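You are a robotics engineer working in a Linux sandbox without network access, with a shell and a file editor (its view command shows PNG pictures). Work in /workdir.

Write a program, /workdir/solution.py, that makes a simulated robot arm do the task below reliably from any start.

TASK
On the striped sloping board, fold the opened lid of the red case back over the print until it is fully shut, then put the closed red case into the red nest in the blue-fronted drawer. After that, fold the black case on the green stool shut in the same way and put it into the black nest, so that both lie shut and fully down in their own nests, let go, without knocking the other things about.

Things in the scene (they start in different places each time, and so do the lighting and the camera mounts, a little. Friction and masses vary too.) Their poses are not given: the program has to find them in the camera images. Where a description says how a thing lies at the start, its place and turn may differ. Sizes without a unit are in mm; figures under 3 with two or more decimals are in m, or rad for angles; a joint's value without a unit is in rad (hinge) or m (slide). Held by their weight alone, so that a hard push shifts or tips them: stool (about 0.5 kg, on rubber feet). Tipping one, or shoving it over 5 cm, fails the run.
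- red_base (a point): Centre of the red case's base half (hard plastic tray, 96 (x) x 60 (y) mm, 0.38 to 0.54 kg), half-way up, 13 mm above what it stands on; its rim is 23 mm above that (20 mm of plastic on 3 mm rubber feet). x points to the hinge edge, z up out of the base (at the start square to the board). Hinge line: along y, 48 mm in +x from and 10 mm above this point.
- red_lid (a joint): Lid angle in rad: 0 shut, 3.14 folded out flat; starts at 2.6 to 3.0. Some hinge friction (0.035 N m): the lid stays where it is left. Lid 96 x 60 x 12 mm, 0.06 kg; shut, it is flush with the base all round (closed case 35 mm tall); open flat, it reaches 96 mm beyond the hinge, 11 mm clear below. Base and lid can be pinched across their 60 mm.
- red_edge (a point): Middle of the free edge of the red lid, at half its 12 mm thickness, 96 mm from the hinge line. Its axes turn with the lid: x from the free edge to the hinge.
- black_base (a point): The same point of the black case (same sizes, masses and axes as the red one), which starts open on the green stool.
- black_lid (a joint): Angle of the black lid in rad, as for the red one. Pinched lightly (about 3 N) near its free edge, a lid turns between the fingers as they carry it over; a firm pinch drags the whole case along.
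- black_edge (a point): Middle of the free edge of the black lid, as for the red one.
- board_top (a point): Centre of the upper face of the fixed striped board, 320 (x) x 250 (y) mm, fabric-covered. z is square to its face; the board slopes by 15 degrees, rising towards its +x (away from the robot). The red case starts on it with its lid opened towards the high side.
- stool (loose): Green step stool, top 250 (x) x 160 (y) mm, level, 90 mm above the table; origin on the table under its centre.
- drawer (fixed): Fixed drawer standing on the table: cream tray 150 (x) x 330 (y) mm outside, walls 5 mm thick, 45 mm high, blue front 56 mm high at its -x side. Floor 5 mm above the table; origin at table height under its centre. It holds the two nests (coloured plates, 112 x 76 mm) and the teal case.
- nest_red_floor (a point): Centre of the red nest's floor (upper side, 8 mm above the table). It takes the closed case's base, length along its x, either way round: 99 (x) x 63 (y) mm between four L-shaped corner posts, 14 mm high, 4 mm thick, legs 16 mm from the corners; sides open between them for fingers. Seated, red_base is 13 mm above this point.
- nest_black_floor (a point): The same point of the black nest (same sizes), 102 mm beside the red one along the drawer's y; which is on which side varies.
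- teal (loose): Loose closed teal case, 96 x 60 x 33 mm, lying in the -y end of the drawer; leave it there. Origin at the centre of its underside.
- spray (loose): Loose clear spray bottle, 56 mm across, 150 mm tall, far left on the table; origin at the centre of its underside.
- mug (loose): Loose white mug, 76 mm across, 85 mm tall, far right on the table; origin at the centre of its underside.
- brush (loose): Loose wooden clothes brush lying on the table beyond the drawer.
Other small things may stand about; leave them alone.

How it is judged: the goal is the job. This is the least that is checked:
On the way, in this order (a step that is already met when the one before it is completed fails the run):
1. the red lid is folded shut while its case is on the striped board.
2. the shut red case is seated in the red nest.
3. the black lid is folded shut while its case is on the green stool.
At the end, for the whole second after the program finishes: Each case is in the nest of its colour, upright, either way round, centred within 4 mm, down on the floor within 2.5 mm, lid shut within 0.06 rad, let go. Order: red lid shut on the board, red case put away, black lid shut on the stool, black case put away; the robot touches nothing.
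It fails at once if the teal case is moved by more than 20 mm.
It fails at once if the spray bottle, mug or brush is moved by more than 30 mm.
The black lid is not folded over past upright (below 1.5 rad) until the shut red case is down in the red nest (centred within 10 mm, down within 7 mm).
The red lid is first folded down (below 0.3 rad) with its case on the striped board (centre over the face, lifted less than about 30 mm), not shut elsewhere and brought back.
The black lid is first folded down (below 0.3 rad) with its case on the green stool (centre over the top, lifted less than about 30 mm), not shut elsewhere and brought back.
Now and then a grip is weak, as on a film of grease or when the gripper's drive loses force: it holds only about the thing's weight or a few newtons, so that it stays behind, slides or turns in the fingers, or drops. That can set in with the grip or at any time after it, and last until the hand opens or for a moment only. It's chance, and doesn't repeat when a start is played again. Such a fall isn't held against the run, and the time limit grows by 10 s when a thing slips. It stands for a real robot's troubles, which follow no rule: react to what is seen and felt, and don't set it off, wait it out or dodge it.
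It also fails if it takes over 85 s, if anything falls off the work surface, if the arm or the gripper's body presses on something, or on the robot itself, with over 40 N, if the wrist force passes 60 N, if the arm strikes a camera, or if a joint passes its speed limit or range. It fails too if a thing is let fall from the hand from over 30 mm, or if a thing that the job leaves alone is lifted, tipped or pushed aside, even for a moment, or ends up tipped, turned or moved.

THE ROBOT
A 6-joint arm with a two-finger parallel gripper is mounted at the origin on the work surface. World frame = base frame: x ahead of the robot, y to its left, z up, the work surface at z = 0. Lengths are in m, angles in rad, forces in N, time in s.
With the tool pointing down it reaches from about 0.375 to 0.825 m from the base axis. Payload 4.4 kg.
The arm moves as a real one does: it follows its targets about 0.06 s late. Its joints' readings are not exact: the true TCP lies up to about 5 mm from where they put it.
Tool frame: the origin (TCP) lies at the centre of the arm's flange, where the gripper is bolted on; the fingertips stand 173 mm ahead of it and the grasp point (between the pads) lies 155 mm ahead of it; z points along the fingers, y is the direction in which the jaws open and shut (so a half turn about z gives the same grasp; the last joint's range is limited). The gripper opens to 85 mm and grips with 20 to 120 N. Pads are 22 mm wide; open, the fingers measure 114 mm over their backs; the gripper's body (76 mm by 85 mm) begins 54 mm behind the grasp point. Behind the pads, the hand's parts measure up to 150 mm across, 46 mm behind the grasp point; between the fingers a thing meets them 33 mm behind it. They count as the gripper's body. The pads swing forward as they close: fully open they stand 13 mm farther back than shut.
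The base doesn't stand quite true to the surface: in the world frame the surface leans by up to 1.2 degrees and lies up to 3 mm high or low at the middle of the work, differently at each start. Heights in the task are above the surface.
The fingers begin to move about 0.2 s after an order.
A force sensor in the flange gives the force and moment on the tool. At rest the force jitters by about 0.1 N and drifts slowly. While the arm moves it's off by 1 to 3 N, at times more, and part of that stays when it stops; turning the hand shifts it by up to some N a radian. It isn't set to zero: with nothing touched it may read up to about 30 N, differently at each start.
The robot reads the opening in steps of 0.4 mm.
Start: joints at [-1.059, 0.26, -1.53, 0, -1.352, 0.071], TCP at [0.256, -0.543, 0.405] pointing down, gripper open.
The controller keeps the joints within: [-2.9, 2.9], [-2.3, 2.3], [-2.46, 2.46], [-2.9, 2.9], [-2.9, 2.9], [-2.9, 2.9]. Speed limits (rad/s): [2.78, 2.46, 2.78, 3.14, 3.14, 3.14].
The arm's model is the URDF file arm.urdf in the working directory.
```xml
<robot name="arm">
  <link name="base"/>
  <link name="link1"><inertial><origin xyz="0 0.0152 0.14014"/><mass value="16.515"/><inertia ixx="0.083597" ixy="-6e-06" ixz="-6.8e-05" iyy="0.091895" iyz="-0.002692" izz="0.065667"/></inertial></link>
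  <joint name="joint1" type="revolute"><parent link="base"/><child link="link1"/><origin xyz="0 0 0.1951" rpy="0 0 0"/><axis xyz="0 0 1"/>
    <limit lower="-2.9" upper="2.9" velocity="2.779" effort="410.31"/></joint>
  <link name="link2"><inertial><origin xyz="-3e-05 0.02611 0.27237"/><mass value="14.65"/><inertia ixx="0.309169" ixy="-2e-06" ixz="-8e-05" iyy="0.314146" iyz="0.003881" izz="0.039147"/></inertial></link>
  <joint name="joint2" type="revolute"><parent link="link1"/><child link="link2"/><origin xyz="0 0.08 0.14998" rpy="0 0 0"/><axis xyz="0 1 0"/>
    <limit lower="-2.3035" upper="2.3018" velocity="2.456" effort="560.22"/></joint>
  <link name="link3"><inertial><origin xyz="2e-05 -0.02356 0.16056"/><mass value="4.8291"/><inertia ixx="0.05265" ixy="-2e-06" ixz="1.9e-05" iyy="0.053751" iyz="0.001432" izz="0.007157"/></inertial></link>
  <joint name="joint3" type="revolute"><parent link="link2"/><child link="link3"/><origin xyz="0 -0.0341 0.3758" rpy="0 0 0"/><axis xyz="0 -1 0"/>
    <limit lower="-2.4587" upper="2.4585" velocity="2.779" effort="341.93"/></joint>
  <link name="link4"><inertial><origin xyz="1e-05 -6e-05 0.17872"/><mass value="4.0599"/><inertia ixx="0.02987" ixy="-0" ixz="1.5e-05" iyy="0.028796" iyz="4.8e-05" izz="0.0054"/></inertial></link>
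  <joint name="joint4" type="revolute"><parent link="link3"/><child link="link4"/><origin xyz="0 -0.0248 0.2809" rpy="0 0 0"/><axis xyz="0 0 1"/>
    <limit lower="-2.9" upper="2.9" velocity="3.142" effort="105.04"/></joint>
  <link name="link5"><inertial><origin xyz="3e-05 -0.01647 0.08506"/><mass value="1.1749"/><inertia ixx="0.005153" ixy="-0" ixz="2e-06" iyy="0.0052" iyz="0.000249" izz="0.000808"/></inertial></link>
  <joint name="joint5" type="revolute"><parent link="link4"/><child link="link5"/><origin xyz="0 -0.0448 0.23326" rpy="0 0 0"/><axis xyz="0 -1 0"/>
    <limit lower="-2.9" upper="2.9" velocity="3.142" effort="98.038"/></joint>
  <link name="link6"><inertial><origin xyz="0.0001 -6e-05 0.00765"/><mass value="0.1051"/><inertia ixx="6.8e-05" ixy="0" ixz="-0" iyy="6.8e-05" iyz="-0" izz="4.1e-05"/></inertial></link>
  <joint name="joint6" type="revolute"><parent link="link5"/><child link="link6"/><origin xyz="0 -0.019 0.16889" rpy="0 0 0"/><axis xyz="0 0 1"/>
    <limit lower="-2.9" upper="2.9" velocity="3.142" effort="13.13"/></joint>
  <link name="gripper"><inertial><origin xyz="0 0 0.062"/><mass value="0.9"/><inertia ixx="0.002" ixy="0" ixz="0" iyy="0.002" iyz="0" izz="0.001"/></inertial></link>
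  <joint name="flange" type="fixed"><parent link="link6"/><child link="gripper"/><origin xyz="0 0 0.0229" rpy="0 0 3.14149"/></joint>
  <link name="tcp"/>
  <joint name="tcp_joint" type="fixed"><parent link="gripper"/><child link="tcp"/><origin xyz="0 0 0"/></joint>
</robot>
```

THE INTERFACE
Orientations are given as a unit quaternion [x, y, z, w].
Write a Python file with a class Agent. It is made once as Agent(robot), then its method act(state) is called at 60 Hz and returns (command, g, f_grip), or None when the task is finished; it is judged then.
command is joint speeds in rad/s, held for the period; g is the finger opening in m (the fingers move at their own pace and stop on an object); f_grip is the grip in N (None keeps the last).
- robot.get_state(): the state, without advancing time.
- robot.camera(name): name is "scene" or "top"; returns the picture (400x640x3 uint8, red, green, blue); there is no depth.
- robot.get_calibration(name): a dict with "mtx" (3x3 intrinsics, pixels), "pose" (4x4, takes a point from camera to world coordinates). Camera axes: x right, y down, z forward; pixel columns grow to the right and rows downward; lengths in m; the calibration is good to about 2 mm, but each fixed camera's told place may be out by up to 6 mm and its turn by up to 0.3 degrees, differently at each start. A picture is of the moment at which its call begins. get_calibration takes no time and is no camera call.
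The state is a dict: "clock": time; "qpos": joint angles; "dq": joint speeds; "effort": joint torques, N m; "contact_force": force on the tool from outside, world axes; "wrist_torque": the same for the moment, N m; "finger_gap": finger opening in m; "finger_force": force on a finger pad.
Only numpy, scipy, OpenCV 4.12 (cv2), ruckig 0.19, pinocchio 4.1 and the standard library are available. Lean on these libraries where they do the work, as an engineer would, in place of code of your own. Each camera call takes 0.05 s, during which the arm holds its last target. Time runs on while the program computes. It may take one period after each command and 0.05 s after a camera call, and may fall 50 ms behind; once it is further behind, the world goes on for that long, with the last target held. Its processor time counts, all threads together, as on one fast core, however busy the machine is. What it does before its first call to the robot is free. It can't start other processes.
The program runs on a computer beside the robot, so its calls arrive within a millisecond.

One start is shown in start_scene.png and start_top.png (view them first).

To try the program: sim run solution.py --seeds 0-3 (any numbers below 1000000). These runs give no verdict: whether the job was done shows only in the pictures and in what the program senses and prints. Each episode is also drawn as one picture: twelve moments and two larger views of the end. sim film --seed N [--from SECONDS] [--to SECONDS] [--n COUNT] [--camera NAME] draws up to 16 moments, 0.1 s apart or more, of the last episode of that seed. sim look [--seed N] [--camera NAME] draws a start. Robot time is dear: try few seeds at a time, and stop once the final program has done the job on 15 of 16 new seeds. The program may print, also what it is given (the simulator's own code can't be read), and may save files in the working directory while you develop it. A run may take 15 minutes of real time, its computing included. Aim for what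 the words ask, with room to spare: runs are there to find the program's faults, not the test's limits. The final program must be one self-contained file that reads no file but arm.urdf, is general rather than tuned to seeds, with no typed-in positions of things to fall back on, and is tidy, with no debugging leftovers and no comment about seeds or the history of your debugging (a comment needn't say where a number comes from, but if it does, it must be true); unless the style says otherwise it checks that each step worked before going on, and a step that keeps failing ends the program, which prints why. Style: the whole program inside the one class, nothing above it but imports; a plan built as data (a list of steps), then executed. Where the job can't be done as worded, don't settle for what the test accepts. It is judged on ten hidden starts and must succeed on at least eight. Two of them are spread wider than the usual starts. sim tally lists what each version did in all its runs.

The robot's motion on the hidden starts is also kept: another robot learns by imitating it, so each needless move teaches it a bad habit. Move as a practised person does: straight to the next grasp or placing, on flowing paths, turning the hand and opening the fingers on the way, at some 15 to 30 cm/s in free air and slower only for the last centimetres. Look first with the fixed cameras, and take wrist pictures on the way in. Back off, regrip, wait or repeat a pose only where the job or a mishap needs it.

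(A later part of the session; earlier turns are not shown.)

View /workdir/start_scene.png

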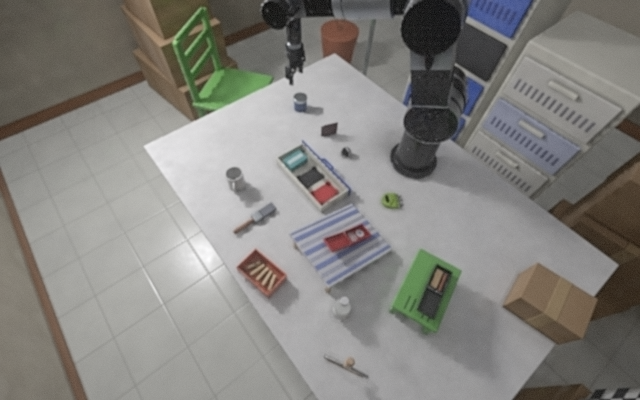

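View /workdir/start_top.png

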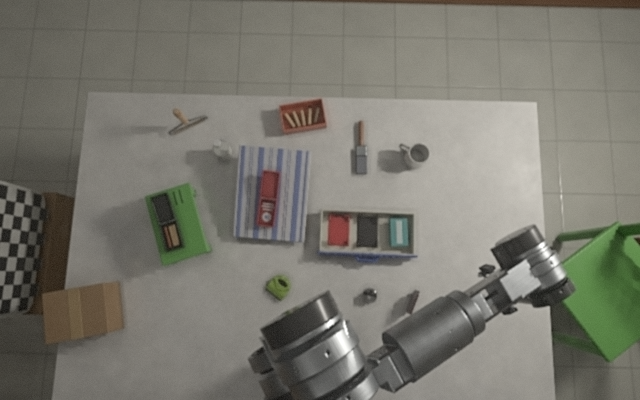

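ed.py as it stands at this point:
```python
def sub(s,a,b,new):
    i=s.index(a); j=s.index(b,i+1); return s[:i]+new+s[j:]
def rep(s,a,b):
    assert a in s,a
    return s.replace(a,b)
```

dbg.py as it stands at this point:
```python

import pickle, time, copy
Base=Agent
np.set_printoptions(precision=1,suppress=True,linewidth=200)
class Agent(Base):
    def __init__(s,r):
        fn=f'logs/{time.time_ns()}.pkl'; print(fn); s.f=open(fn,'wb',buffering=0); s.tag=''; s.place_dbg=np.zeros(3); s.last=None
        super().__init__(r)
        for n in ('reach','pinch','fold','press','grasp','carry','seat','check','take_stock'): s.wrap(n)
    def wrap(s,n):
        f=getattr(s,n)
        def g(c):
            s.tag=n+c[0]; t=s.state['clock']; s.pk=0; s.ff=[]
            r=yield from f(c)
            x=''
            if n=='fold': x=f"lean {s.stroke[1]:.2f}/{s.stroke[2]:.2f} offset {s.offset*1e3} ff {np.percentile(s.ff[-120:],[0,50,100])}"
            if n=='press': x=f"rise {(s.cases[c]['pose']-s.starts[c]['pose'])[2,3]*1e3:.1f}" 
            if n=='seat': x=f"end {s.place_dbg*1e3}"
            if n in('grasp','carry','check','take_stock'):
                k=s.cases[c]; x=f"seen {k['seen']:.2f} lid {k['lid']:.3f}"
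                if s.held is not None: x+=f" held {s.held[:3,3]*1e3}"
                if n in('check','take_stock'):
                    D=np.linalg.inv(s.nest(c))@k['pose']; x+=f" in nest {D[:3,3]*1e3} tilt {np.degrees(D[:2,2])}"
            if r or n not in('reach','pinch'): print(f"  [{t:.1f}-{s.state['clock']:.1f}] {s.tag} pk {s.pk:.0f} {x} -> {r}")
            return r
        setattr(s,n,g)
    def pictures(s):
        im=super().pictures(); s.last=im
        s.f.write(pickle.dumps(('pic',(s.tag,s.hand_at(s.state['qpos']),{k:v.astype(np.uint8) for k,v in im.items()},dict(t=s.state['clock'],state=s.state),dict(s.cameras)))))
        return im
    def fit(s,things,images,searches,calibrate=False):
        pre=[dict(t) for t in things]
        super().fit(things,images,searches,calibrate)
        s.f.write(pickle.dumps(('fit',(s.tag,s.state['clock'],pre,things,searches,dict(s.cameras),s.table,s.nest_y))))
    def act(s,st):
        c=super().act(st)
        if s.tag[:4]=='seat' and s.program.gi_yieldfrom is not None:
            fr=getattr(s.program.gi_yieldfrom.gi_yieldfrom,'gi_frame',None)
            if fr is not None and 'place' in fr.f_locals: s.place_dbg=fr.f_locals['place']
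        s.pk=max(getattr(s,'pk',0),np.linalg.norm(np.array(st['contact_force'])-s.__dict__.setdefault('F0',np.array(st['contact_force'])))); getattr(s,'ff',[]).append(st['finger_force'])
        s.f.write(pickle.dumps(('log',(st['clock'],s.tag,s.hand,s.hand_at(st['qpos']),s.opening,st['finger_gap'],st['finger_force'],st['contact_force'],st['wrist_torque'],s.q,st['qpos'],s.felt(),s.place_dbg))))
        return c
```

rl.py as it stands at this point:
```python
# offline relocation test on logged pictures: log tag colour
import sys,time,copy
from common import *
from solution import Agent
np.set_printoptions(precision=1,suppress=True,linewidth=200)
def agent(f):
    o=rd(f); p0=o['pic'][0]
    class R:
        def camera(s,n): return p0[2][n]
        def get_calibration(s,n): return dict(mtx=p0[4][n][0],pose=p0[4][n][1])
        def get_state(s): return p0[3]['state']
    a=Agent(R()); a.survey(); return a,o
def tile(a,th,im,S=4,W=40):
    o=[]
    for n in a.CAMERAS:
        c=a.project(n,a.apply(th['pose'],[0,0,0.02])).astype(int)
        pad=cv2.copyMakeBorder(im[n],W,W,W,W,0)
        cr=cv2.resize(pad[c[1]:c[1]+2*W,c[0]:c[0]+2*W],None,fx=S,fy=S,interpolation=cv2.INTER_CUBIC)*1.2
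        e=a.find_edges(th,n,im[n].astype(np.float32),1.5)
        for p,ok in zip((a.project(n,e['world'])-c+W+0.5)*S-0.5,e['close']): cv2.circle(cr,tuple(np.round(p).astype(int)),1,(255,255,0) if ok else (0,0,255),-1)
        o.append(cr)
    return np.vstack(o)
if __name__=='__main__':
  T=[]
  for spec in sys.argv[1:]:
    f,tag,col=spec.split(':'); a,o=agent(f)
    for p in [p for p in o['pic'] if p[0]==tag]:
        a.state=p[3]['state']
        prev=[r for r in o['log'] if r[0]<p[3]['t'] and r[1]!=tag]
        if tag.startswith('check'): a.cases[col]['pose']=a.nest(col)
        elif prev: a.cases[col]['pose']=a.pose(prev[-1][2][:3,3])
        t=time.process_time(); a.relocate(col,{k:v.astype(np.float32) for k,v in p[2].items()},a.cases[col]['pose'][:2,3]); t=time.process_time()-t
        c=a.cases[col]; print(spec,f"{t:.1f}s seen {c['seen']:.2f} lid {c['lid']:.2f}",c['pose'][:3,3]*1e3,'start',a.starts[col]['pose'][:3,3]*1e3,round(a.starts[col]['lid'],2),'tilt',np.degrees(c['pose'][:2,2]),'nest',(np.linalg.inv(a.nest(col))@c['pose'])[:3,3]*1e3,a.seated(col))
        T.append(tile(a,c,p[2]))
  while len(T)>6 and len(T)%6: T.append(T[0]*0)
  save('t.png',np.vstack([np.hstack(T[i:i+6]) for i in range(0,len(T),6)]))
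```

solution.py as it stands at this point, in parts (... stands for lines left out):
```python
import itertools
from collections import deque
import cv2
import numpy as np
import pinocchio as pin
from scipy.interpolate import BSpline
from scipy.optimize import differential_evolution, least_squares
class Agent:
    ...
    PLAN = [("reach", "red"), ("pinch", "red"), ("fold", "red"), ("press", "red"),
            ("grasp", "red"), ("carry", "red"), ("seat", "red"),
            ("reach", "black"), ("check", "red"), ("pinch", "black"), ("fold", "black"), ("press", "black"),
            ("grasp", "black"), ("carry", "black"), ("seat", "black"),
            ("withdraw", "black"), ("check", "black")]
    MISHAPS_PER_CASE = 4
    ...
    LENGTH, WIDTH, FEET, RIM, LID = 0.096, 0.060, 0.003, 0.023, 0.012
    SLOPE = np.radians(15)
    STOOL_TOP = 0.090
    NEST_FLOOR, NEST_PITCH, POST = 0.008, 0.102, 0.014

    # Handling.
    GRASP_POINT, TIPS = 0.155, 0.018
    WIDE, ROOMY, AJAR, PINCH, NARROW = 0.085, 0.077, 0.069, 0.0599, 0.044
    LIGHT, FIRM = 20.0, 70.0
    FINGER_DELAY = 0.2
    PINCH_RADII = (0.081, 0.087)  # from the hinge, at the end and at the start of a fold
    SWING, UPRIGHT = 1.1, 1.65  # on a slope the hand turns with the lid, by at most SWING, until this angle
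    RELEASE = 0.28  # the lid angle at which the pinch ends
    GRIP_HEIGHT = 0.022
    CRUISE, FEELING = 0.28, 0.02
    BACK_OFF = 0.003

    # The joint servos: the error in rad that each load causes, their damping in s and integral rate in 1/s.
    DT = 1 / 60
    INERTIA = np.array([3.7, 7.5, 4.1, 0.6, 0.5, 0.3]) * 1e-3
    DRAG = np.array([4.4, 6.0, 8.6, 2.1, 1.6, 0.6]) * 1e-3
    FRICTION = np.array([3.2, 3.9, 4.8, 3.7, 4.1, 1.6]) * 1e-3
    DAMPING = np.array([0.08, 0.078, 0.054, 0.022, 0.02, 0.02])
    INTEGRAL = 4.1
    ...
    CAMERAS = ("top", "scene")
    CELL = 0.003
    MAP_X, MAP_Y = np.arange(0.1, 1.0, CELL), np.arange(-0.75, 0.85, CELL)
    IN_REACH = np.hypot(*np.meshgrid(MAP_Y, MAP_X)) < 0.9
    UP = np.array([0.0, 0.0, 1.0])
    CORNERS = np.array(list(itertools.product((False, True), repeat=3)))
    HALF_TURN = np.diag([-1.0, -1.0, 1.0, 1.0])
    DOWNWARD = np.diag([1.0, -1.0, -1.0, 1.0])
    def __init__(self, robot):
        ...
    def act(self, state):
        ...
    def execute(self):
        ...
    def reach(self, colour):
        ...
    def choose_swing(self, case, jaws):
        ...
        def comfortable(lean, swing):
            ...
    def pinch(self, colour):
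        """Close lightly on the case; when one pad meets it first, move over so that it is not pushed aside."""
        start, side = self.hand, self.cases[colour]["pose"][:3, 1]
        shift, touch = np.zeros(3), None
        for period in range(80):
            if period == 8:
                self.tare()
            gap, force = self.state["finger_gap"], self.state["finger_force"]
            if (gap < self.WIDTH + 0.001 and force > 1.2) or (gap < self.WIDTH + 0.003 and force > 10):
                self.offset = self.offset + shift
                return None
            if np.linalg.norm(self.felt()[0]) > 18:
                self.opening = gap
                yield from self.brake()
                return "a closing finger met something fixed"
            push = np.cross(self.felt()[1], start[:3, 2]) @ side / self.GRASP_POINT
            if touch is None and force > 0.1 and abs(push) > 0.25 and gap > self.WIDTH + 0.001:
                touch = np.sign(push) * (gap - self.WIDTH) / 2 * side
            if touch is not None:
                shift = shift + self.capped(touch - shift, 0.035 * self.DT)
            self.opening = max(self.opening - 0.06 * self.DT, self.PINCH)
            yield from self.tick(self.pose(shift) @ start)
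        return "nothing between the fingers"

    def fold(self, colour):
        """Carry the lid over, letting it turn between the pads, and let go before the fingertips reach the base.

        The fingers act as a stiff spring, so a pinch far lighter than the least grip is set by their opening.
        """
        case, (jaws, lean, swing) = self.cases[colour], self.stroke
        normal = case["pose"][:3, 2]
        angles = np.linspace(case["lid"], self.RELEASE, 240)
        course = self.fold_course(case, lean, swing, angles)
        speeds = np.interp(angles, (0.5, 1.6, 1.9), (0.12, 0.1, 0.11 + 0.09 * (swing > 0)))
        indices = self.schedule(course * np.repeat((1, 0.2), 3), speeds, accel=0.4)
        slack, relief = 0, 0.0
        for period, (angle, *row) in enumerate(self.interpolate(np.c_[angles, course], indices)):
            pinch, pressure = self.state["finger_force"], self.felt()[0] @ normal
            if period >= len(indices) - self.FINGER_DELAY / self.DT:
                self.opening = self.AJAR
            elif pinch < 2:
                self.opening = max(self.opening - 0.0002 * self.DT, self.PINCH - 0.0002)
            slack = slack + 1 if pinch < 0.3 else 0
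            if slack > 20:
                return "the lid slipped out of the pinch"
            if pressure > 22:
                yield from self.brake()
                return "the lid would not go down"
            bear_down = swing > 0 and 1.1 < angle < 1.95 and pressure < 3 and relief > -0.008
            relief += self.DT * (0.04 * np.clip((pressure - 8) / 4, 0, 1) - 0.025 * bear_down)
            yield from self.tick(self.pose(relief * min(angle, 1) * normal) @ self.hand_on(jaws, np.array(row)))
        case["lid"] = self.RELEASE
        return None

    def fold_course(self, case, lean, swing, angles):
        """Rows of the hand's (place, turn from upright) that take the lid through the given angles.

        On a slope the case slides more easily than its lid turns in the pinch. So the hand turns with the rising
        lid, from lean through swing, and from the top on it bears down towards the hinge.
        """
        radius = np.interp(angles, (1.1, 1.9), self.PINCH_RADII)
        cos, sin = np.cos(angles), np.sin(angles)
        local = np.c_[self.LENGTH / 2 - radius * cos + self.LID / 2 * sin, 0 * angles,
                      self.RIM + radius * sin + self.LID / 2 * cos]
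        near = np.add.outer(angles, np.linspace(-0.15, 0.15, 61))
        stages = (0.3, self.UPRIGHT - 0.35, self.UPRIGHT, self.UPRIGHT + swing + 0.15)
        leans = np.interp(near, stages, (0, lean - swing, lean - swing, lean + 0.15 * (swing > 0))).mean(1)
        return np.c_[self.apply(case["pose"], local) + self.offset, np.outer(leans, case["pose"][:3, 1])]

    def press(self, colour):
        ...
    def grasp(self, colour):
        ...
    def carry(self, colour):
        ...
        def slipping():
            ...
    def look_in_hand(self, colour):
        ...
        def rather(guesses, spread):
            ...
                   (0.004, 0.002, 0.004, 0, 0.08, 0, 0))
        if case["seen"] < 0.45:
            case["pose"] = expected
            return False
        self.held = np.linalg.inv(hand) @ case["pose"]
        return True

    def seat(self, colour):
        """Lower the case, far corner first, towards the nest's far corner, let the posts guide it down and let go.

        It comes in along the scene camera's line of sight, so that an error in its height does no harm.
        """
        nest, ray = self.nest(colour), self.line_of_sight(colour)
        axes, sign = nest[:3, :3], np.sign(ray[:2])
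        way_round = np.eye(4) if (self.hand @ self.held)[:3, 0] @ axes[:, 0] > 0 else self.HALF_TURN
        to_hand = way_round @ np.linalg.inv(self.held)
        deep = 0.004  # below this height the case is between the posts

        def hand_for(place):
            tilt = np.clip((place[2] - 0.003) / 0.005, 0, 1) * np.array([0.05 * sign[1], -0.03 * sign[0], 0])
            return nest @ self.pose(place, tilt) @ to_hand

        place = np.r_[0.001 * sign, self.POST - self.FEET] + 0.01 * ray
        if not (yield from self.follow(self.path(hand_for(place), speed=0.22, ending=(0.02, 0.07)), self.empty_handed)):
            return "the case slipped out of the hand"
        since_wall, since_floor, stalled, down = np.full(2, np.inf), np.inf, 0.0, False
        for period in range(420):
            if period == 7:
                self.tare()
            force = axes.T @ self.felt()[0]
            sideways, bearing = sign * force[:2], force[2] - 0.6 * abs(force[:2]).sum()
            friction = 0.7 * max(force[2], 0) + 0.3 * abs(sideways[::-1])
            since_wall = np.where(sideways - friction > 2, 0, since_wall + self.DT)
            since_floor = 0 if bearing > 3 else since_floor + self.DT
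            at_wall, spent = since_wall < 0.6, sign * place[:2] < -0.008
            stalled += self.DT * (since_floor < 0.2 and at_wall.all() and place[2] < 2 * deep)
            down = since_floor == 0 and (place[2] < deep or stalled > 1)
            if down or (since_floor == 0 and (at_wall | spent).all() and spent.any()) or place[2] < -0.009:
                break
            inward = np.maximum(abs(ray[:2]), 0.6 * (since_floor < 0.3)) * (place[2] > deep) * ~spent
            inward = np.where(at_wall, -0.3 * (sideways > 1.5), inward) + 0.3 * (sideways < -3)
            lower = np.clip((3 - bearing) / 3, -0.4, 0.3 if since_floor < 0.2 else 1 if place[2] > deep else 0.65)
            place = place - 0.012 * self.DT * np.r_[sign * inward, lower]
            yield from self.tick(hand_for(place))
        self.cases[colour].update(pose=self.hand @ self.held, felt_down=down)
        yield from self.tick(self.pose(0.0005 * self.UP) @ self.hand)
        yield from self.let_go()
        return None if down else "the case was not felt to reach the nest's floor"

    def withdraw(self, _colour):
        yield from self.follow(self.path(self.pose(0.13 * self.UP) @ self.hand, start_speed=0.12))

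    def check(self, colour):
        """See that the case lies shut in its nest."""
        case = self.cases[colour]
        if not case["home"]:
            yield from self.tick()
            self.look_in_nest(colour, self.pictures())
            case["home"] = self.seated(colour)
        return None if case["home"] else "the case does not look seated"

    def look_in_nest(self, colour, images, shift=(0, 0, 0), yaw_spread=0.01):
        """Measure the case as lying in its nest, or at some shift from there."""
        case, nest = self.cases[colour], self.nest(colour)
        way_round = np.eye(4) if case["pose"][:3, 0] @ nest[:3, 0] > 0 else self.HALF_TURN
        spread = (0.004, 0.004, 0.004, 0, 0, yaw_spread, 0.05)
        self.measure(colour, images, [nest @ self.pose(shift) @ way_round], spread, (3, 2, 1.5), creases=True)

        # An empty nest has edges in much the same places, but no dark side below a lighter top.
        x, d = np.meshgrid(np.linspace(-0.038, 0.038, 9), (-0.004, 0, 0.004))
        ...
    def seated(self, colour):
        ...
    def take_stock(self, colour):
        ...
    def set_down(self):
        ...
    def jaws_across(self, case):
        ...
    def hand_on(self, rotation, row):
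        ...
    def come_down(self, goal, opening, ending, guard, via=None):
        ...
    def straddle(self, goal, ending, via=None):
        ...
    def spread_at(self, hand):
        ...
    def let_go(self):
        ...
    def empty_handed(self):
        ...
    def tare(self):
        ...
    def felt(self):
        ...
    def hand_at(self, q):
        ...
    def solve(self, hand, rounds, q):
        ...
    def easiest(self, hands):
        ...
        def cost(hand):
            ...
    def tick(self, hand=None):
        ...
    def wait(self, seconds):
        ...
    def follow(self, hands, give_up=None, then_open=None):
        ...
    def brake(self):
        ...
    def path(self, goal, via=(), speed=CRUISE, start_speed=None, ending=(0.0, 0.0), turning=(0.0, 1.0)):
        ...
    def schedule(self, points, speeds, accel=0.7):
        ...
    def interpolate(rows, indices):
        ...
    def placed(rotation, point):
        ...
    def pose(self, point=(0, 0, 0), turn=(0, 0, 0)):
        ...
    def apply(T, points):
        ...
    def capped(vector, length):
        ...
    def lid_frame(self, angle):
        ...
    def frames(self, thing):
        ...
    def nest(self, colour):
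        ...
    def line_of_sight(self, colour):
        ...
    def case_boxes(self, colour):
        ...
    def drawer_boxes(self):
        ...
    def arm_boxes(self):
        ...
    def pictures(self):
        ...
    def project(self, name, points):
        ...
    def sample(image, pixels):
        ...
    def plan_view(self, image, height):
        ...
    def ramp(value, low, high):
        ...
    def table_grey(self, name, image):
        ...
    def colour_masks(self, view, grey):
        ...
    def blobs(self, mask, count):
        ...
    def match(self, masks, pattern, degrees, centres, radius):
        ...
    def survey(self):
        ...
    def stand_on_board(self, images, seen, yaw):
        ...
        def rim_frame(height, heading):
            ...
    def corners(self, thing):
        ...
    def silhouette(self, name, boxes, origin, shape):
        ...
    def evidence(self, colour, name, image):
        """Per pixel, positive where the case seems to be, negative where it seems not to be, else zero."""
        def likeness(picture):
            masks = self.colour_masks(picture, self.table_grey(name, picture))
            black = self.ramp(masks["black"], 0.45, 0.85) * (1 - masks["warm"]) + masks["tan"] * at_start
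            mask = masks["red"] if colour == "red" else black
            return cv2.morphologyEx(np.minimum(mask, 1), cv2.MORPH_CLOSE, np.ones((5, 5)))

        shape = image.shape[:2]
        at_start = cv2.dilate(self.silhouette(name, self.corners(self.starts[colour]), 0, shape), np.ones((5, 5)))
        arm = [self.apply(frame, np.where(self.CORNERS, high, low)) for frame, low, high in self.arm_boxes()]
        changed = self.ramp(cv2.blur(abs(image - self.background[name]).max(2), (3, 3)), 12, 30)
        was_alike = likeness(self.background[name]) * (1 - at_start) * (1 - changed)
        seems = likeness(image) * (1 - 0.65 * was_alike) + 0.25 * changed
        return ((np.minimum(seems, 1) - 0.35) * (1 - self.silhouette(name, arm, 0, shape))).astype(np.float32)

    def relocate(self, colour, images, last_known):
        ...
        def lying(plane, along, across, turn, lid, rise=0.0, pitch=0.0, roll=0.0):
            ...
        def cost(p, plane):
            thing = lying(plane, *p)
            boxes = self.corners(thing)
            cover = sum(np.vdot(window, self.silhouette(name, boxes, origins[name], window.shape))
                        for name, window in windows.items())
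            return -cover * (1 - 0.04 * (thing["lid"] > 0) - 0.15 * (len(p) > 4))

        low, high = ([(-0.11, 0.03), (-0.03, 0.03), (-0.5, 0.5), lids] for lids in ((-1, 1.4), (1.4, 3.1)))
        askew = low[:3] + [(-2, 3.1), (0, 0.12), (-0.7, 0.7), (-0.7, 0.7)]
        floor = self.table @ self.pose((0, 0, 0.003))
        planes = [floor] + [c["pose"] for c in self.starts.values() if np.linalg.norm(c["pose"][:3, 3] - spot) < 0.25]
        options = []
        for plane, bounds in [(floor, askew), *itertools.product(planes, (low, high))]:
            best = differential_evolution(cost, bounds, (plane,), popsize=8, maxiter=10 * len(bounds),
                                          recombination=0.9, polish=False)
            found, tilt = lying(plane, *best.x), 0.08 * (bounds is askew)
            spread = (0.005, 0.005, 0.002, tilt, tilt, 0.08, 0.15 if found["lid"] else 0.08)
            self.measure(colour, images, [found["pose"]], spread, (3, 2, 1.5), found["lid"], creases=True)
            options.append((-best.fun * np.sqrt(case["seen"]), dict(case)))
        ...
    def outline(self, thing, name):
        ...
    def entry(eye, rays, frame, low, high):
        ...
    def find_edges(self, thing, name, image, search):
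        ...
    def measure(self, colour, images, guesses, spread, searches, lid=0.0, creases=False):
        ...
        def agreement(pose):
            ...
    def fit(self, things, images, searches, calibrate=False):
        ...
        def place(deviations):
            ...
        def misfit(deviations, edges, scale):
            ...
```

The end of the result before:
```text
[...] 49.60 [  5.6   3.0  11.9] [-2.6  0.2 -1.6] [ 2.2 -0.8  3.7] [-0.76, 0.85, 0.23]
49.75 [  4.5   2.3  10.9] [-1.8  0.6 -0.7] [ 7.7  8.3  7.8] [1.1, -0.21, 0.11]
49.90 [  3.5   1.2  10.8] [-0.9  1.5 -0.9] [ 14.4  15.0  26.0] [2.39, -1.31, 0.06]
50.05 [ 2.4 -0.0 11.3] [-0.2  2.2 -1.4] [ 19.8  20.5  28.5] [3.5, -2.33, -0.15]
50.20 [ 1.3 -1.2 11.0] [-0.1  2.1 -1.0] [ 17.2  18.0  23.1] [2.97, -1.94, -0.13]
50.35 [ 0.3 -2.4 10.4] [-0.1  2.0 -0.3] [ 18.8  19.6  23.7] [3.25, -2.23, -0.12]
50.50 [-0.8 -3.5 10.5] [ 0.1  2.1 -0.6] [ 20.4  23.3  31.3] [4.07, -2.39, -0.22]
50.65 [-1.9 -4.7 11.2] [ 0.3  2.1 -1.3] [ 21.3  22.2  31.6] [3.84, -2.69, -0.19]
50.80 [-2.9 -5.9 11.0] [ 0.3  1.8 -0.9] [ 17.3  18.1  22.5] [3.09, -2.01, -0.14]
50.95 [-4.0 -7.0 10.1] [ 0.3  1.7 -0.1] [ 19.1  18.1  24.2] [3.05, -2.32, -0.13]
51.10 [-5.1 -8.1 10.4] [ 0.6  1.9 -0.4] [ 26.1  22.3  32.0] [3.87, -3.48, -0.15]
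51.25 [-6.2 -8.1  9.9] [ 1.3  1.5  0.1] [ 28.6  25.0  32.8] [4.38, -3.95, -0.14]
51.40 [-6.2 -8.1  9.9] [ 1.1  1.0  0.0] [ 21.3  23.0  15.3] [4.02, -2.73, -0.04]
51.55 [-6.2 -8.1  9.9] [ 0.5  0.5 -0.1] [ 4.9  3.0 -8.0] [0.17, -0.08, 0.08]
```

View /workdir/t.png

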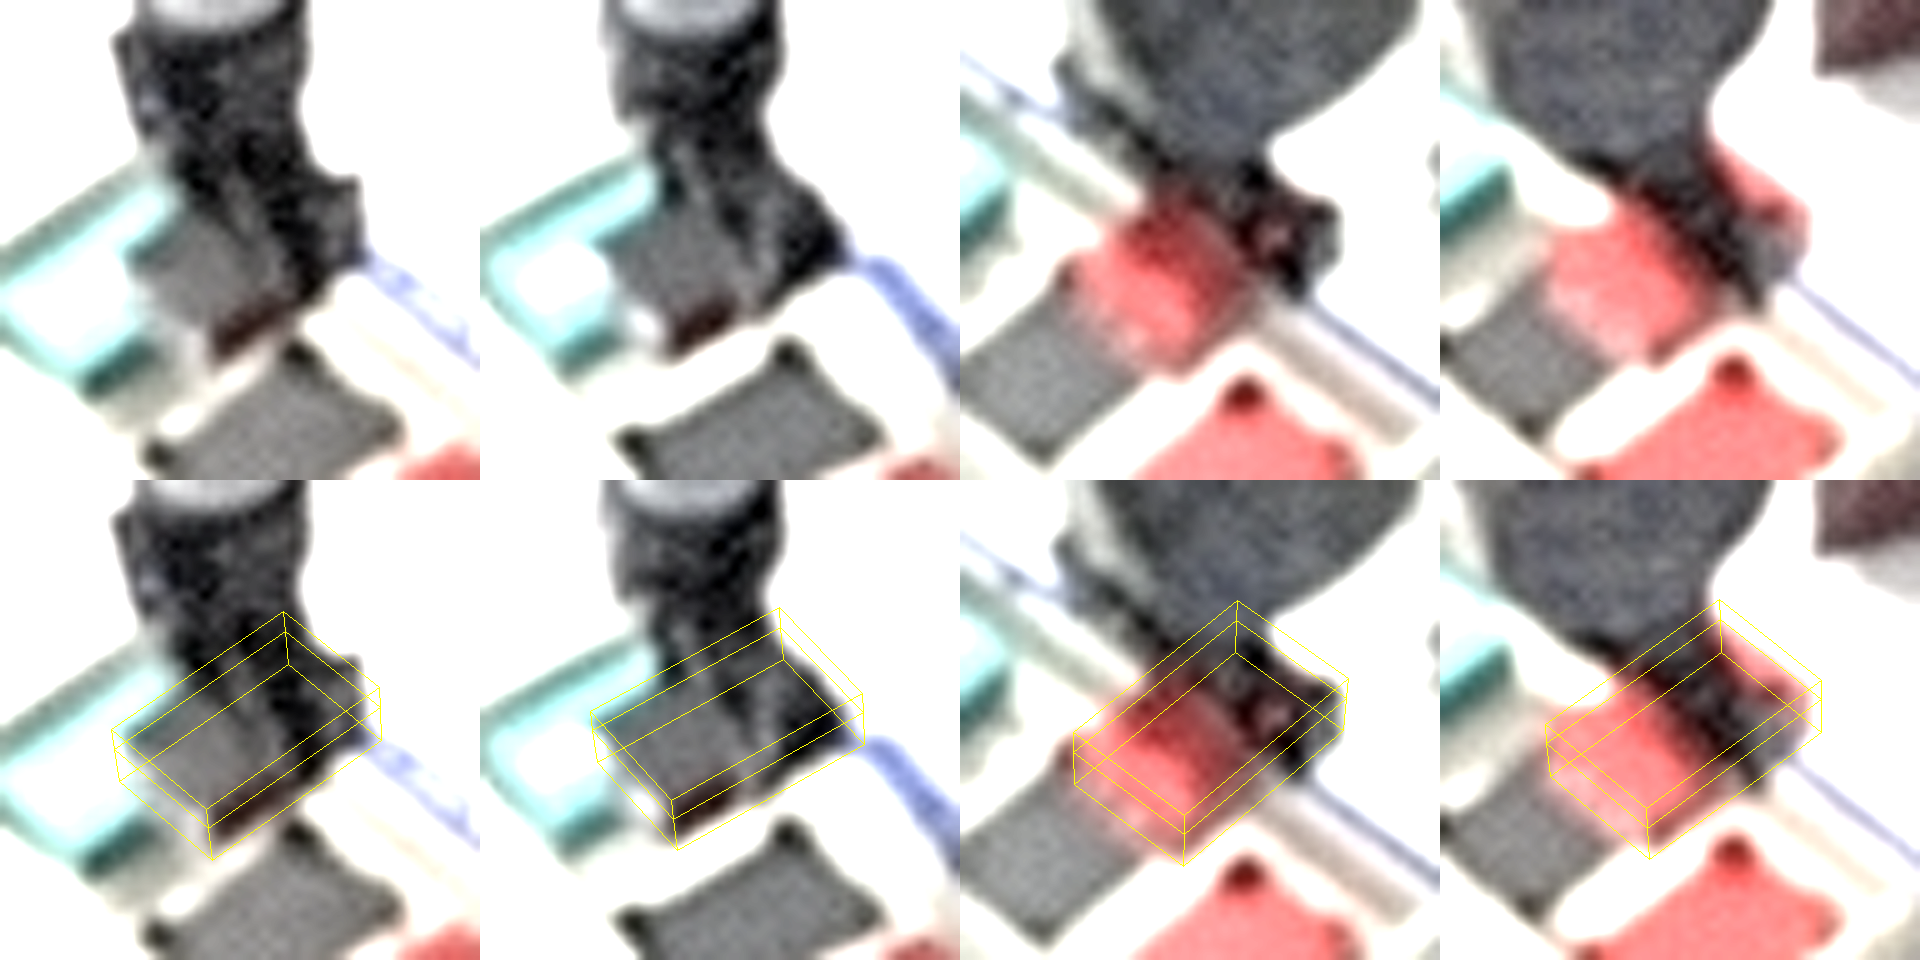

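```bash
cd /workdir && cp solution.py v16.py && cat > p17.py <<'E'
from ed import *
s=open('solution.py').read()
s=sub(s,'    def seat(self','    def withdraw','''    def seat(self, colour):
        """Ease the case into its nest and let go; if it will not go in, lift it a little and start from further out."""
        for margin in (0.0025, 0.009):
            down = yield from self.ease_in(colour, margin)
            self.cases[colour].update(pose=self.hand @ self.held, felt_down=down)
            if self.empty_handed():
                return "the case slipped out of the hand"
            if down:
                break
        yield from self.tick(self.pose(0.0005 * self.UP) @ self.hand)
        yield from self.let_go()
        return None if down else "the case was not felt to reach the nest's floor"

    def ease_in(self, colour, margin):
        """Lower the case, far corner first, and slide it to the nest's far posts, which guide it; True once it is down.

        It comes in along the scene camera's line of sight, so that an error in its height does no harm.
        """
        nest, ray = self.nest(colour), self.line_of_sight(colour)
        axes, sign = nest[:3, :3], np.sign(ray[:2])
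        way_round = np.eye(4) if (self.hand @ self.held)[:3, 0] @ axes[:, 0] > 0 else self.HALF_TURN
        to_hand = way_round @ np.linalg.inv(self.held)
        deep = 0.004  # below this height the case is between the posts

        def hand_for(place):
            tilt = np.clip((place[2] - 0.003) / 0.005, 0, 1) * np.array([0.05 * sign[1], -0.03 * sign[0], 0])
            return nest @ self.pose(place, tilt) @ to_hand

        doubt = 0.008 if self.cases[colour]["astray"] or margin > 0.005 else 0
        place = np.r_[margin * sign, self.POST - self.FEET + doubt] + 0.01 * ray
        goal, self.zero = hand_for(place), None
        via = [np.r_[self.hand[:2, 3], goal[2, 3]]] if self.hand[2, 3] < goal[2, 3] else []
        if not (yield from self.follow(self.path(goal, via, speed=0.22, ending=(0.02, 0.07)), self.empty_handed)):
            return False
        since_wall, since_floor, stalled = np.full(2, np.inf), np.inf, 0.0
        for period in range(420):
            if period == 7:
                self.tare()
            force = axes.T @ self.felt()[0]
            sideways, bearing = sign * force[:2], force[2] - 0.6 * abs(force[:2]).sum()
            friction = 0.7 * max(force[2], 0) + 0.3 * abs(sideways[::-1])
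            since_wall = np.where(sideways - friction > 2, 0, since_wall + self.DT)
            since_floor = 0 if bearing > 3 else since_floor + self.DT
            at_wall, spent = since_wall < 0.6, sign * place[:2] < -0.014
            stalled += self.DT * (since_floor < 0.2 and at_wall.all() and place[2] < 2 * deep)
            if since_floor == 0 and (place[2] < deep or stalled > 1):
                return True
            missed = since_floor == 0 and (at_wall | spent).all() and spent.any()
            if missed or place[2] < -0.009 or np.linalg.norm(force) > 35:
                break
            inward = np.maximum(abs(ray[:2]), 0.6 * (since_floor < 0.3)) * (place[2] > deep) * ~spent
            inward = np.where(at_wall, -0.3 * (sideways > 1.5), inward) + 0.3 * (sideways < -3)
            lower = np.clip((3 - bearing) / 3, -0.4, 0.3 if since_floor < 0.2 else 1 if place[2] > deep else 0.65)
            place = place - 0.012 * self.DT * np.r_[sign * inward, lower]
            yield from self.tick(hand_for(place))
        return False

''')
s=rep(s,'''    PINCH_RADII = (0.081, 0.087)  # from the hinge, at the end and at the start of a fold
''','')
s=rep(s,'''        radius = np.interp(angles, (1.1, 1.9), self.PINCH_RADII)
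''','''        radius = np.interp(angles, (1.1, 1.9), (0.081, 0.087 if swing else 0.091))
''')
s=rep(s,'''lid, from lean through swing, and from the top on it bears down towards the hinge.
''','''lid, from lean through swing, and from the top on it bears down towards the hinge. A hand that stays upright
        pinches nearer the free edge, or the rising lid may creep off the pads.
''')
s=rep(s,'''            elif pinch < 2:
                self.opening = max(self.opening - 0.0002 * self.DT, self.PINCH - 0.0002)''','''            elif pinch < (2 if swing else 3):
                self.opening = max(self.opening - 0.0004 * self.DT, self.PINCH - 0.0003)''')
s=rep(s,'+ 0.25 * changed\n','+ 0.25 * changed * (1 - at_start)\n')
s=rep(s,'''        shift, touch = np.zeros(3), None
        for period in range(80):''','''        shift, touch, closing = np.zeros(3), None, 0.018 if self.cases[colour]["astray"] else 0.06
        for period in range(round(0.025 / closing / self.DT) + 50):''')
s=rep(s,'self.opening - 0.06 * self.DT','self.opening - closing * self.DT')
s=rep(s,'self.capped(touch - shift, 0.035 * self.DT)','self.capped(touch - shift, (closing / 2 + 0.005) * self.DT)')
s=rep(s,'np.linalg.norm(self.felt()[0]) > 18','np.linalg.norm(self.felt()[0]) > 22')
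s=rep(s,'''            options.append((-best.fun''','''            print(round(best.fun),round(case["seen"],2),round(case["lid"],2),case["pose"][:3,3].round(3))
            options.append((-best.fun''') if 0 else s
open('solution.py','w').write(s)
d=open('dbg.py').read()
d=rep(d,"""            fr=getattr(s.program.gi_yieldfrom.gi_yieldfrom,'gi_frame',None)
""","""            fr=getattr(getattr(s.program.gi_yieldfrom.gi_yieldfrom,'gi_yieldfrom',None),'gi_frame',None)
""")
open('dbg.py','w').write(d)
E
python p17.py; cat > rl2.py <<'E'
from rl import *
T=[]
for spec in sys.argv[1:]:
    f,tag,col=spec.split(':'); a,o=agent(f)
    for p in [p for p in o['pic'] if p[0]==tag][:2]:
        a.state=p[3]['state']; im={k:v.astype(np.float32) for k,v in p[2].items()}; c=a.cases[col]
        for k in range(2):
            a.relocate(col,im,a.starts[col]['pose'])
            print(spec,f"seen {c['seen']:.2f} lid {c['lid']:.2f}",(np.linalg.inv(a.starts[col]['pose'])@c['pose'])[:3,3]*1e3,'tilt',np.degrees(c['pose'][:2,2]))
        T.append(tile(a,c,p[2]))
        if len(T)==1:
            o2=[]
            for n in a.CAMERAS:
                q=a.project(n,c['pose'][:3,3]).astype(int); e=a.evidence(col,n,im[n]); o2.append(cv2.resize(np.dstack([e*250+100]*3)[q[1]-40:q[1]+40,q[0]-40:q[0]+40],None,fx=4,fy=4))
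            T.append(np.vstack(o2))
while len(T)>6 and len(T)%6: T.append(T[0]*0)
save('t.png',np.vstack([np.hstack(T[i:i+6]) for i in range(0,len(T),6)]))
E
python rl2.py 827291:take_stockb:black 175129:take_stockr:red 655545:take_stockr:red 766307:take_stockr:red
```

View /workdir/t.png

```text
827291:take_stockb:black seen 0.94 lid 1.76 [-8.  -1.7  0.3] tilt [-0.5  1.1]
827291:take_stockb:black seen 0.93 lid 1.76 [-7.9 -1.8  0.4] tilt [-0.5  1.1]
827291:take_stockb:black seen 0.83 lid 1.75 [-7.5 -1.7  0.4] tilt [-0.5  1.1]
827291:take_stockb:black seen 0.87 lid 1.76 [-8.1 -1.7  0.4] tilt [-0.5  1.1]
175129:take_stockr:red seen 0.86 lid 1.83 [-15.3   2.4  -0.8] tilt [-14.8   2. ]
175129:take_stockr:red seen 0.84 lid 1.83 [-15.1   2.6  -0.6] tilt [-14.8   2. ]
655545:take_stockr:red seen 0.93 lid 1.79 [-6.9 -1.4 -0.4] tilt [-15.1   1.3]
655545:take_stockr:red seen 0.93 lid 1.80 [-7.3 -1.4 -0.6] tilt [-15.1   1.3]
766307:take_stockr:red seen 0.82 lid 1.79 [-4.8  0.6  0.1] tilt [-14.7  -2.2]
766307:take_stockr:red seen 0.81 lid 1.79 [-4.8  0.5  0.2] tilt [-14.7  -2.2]
```

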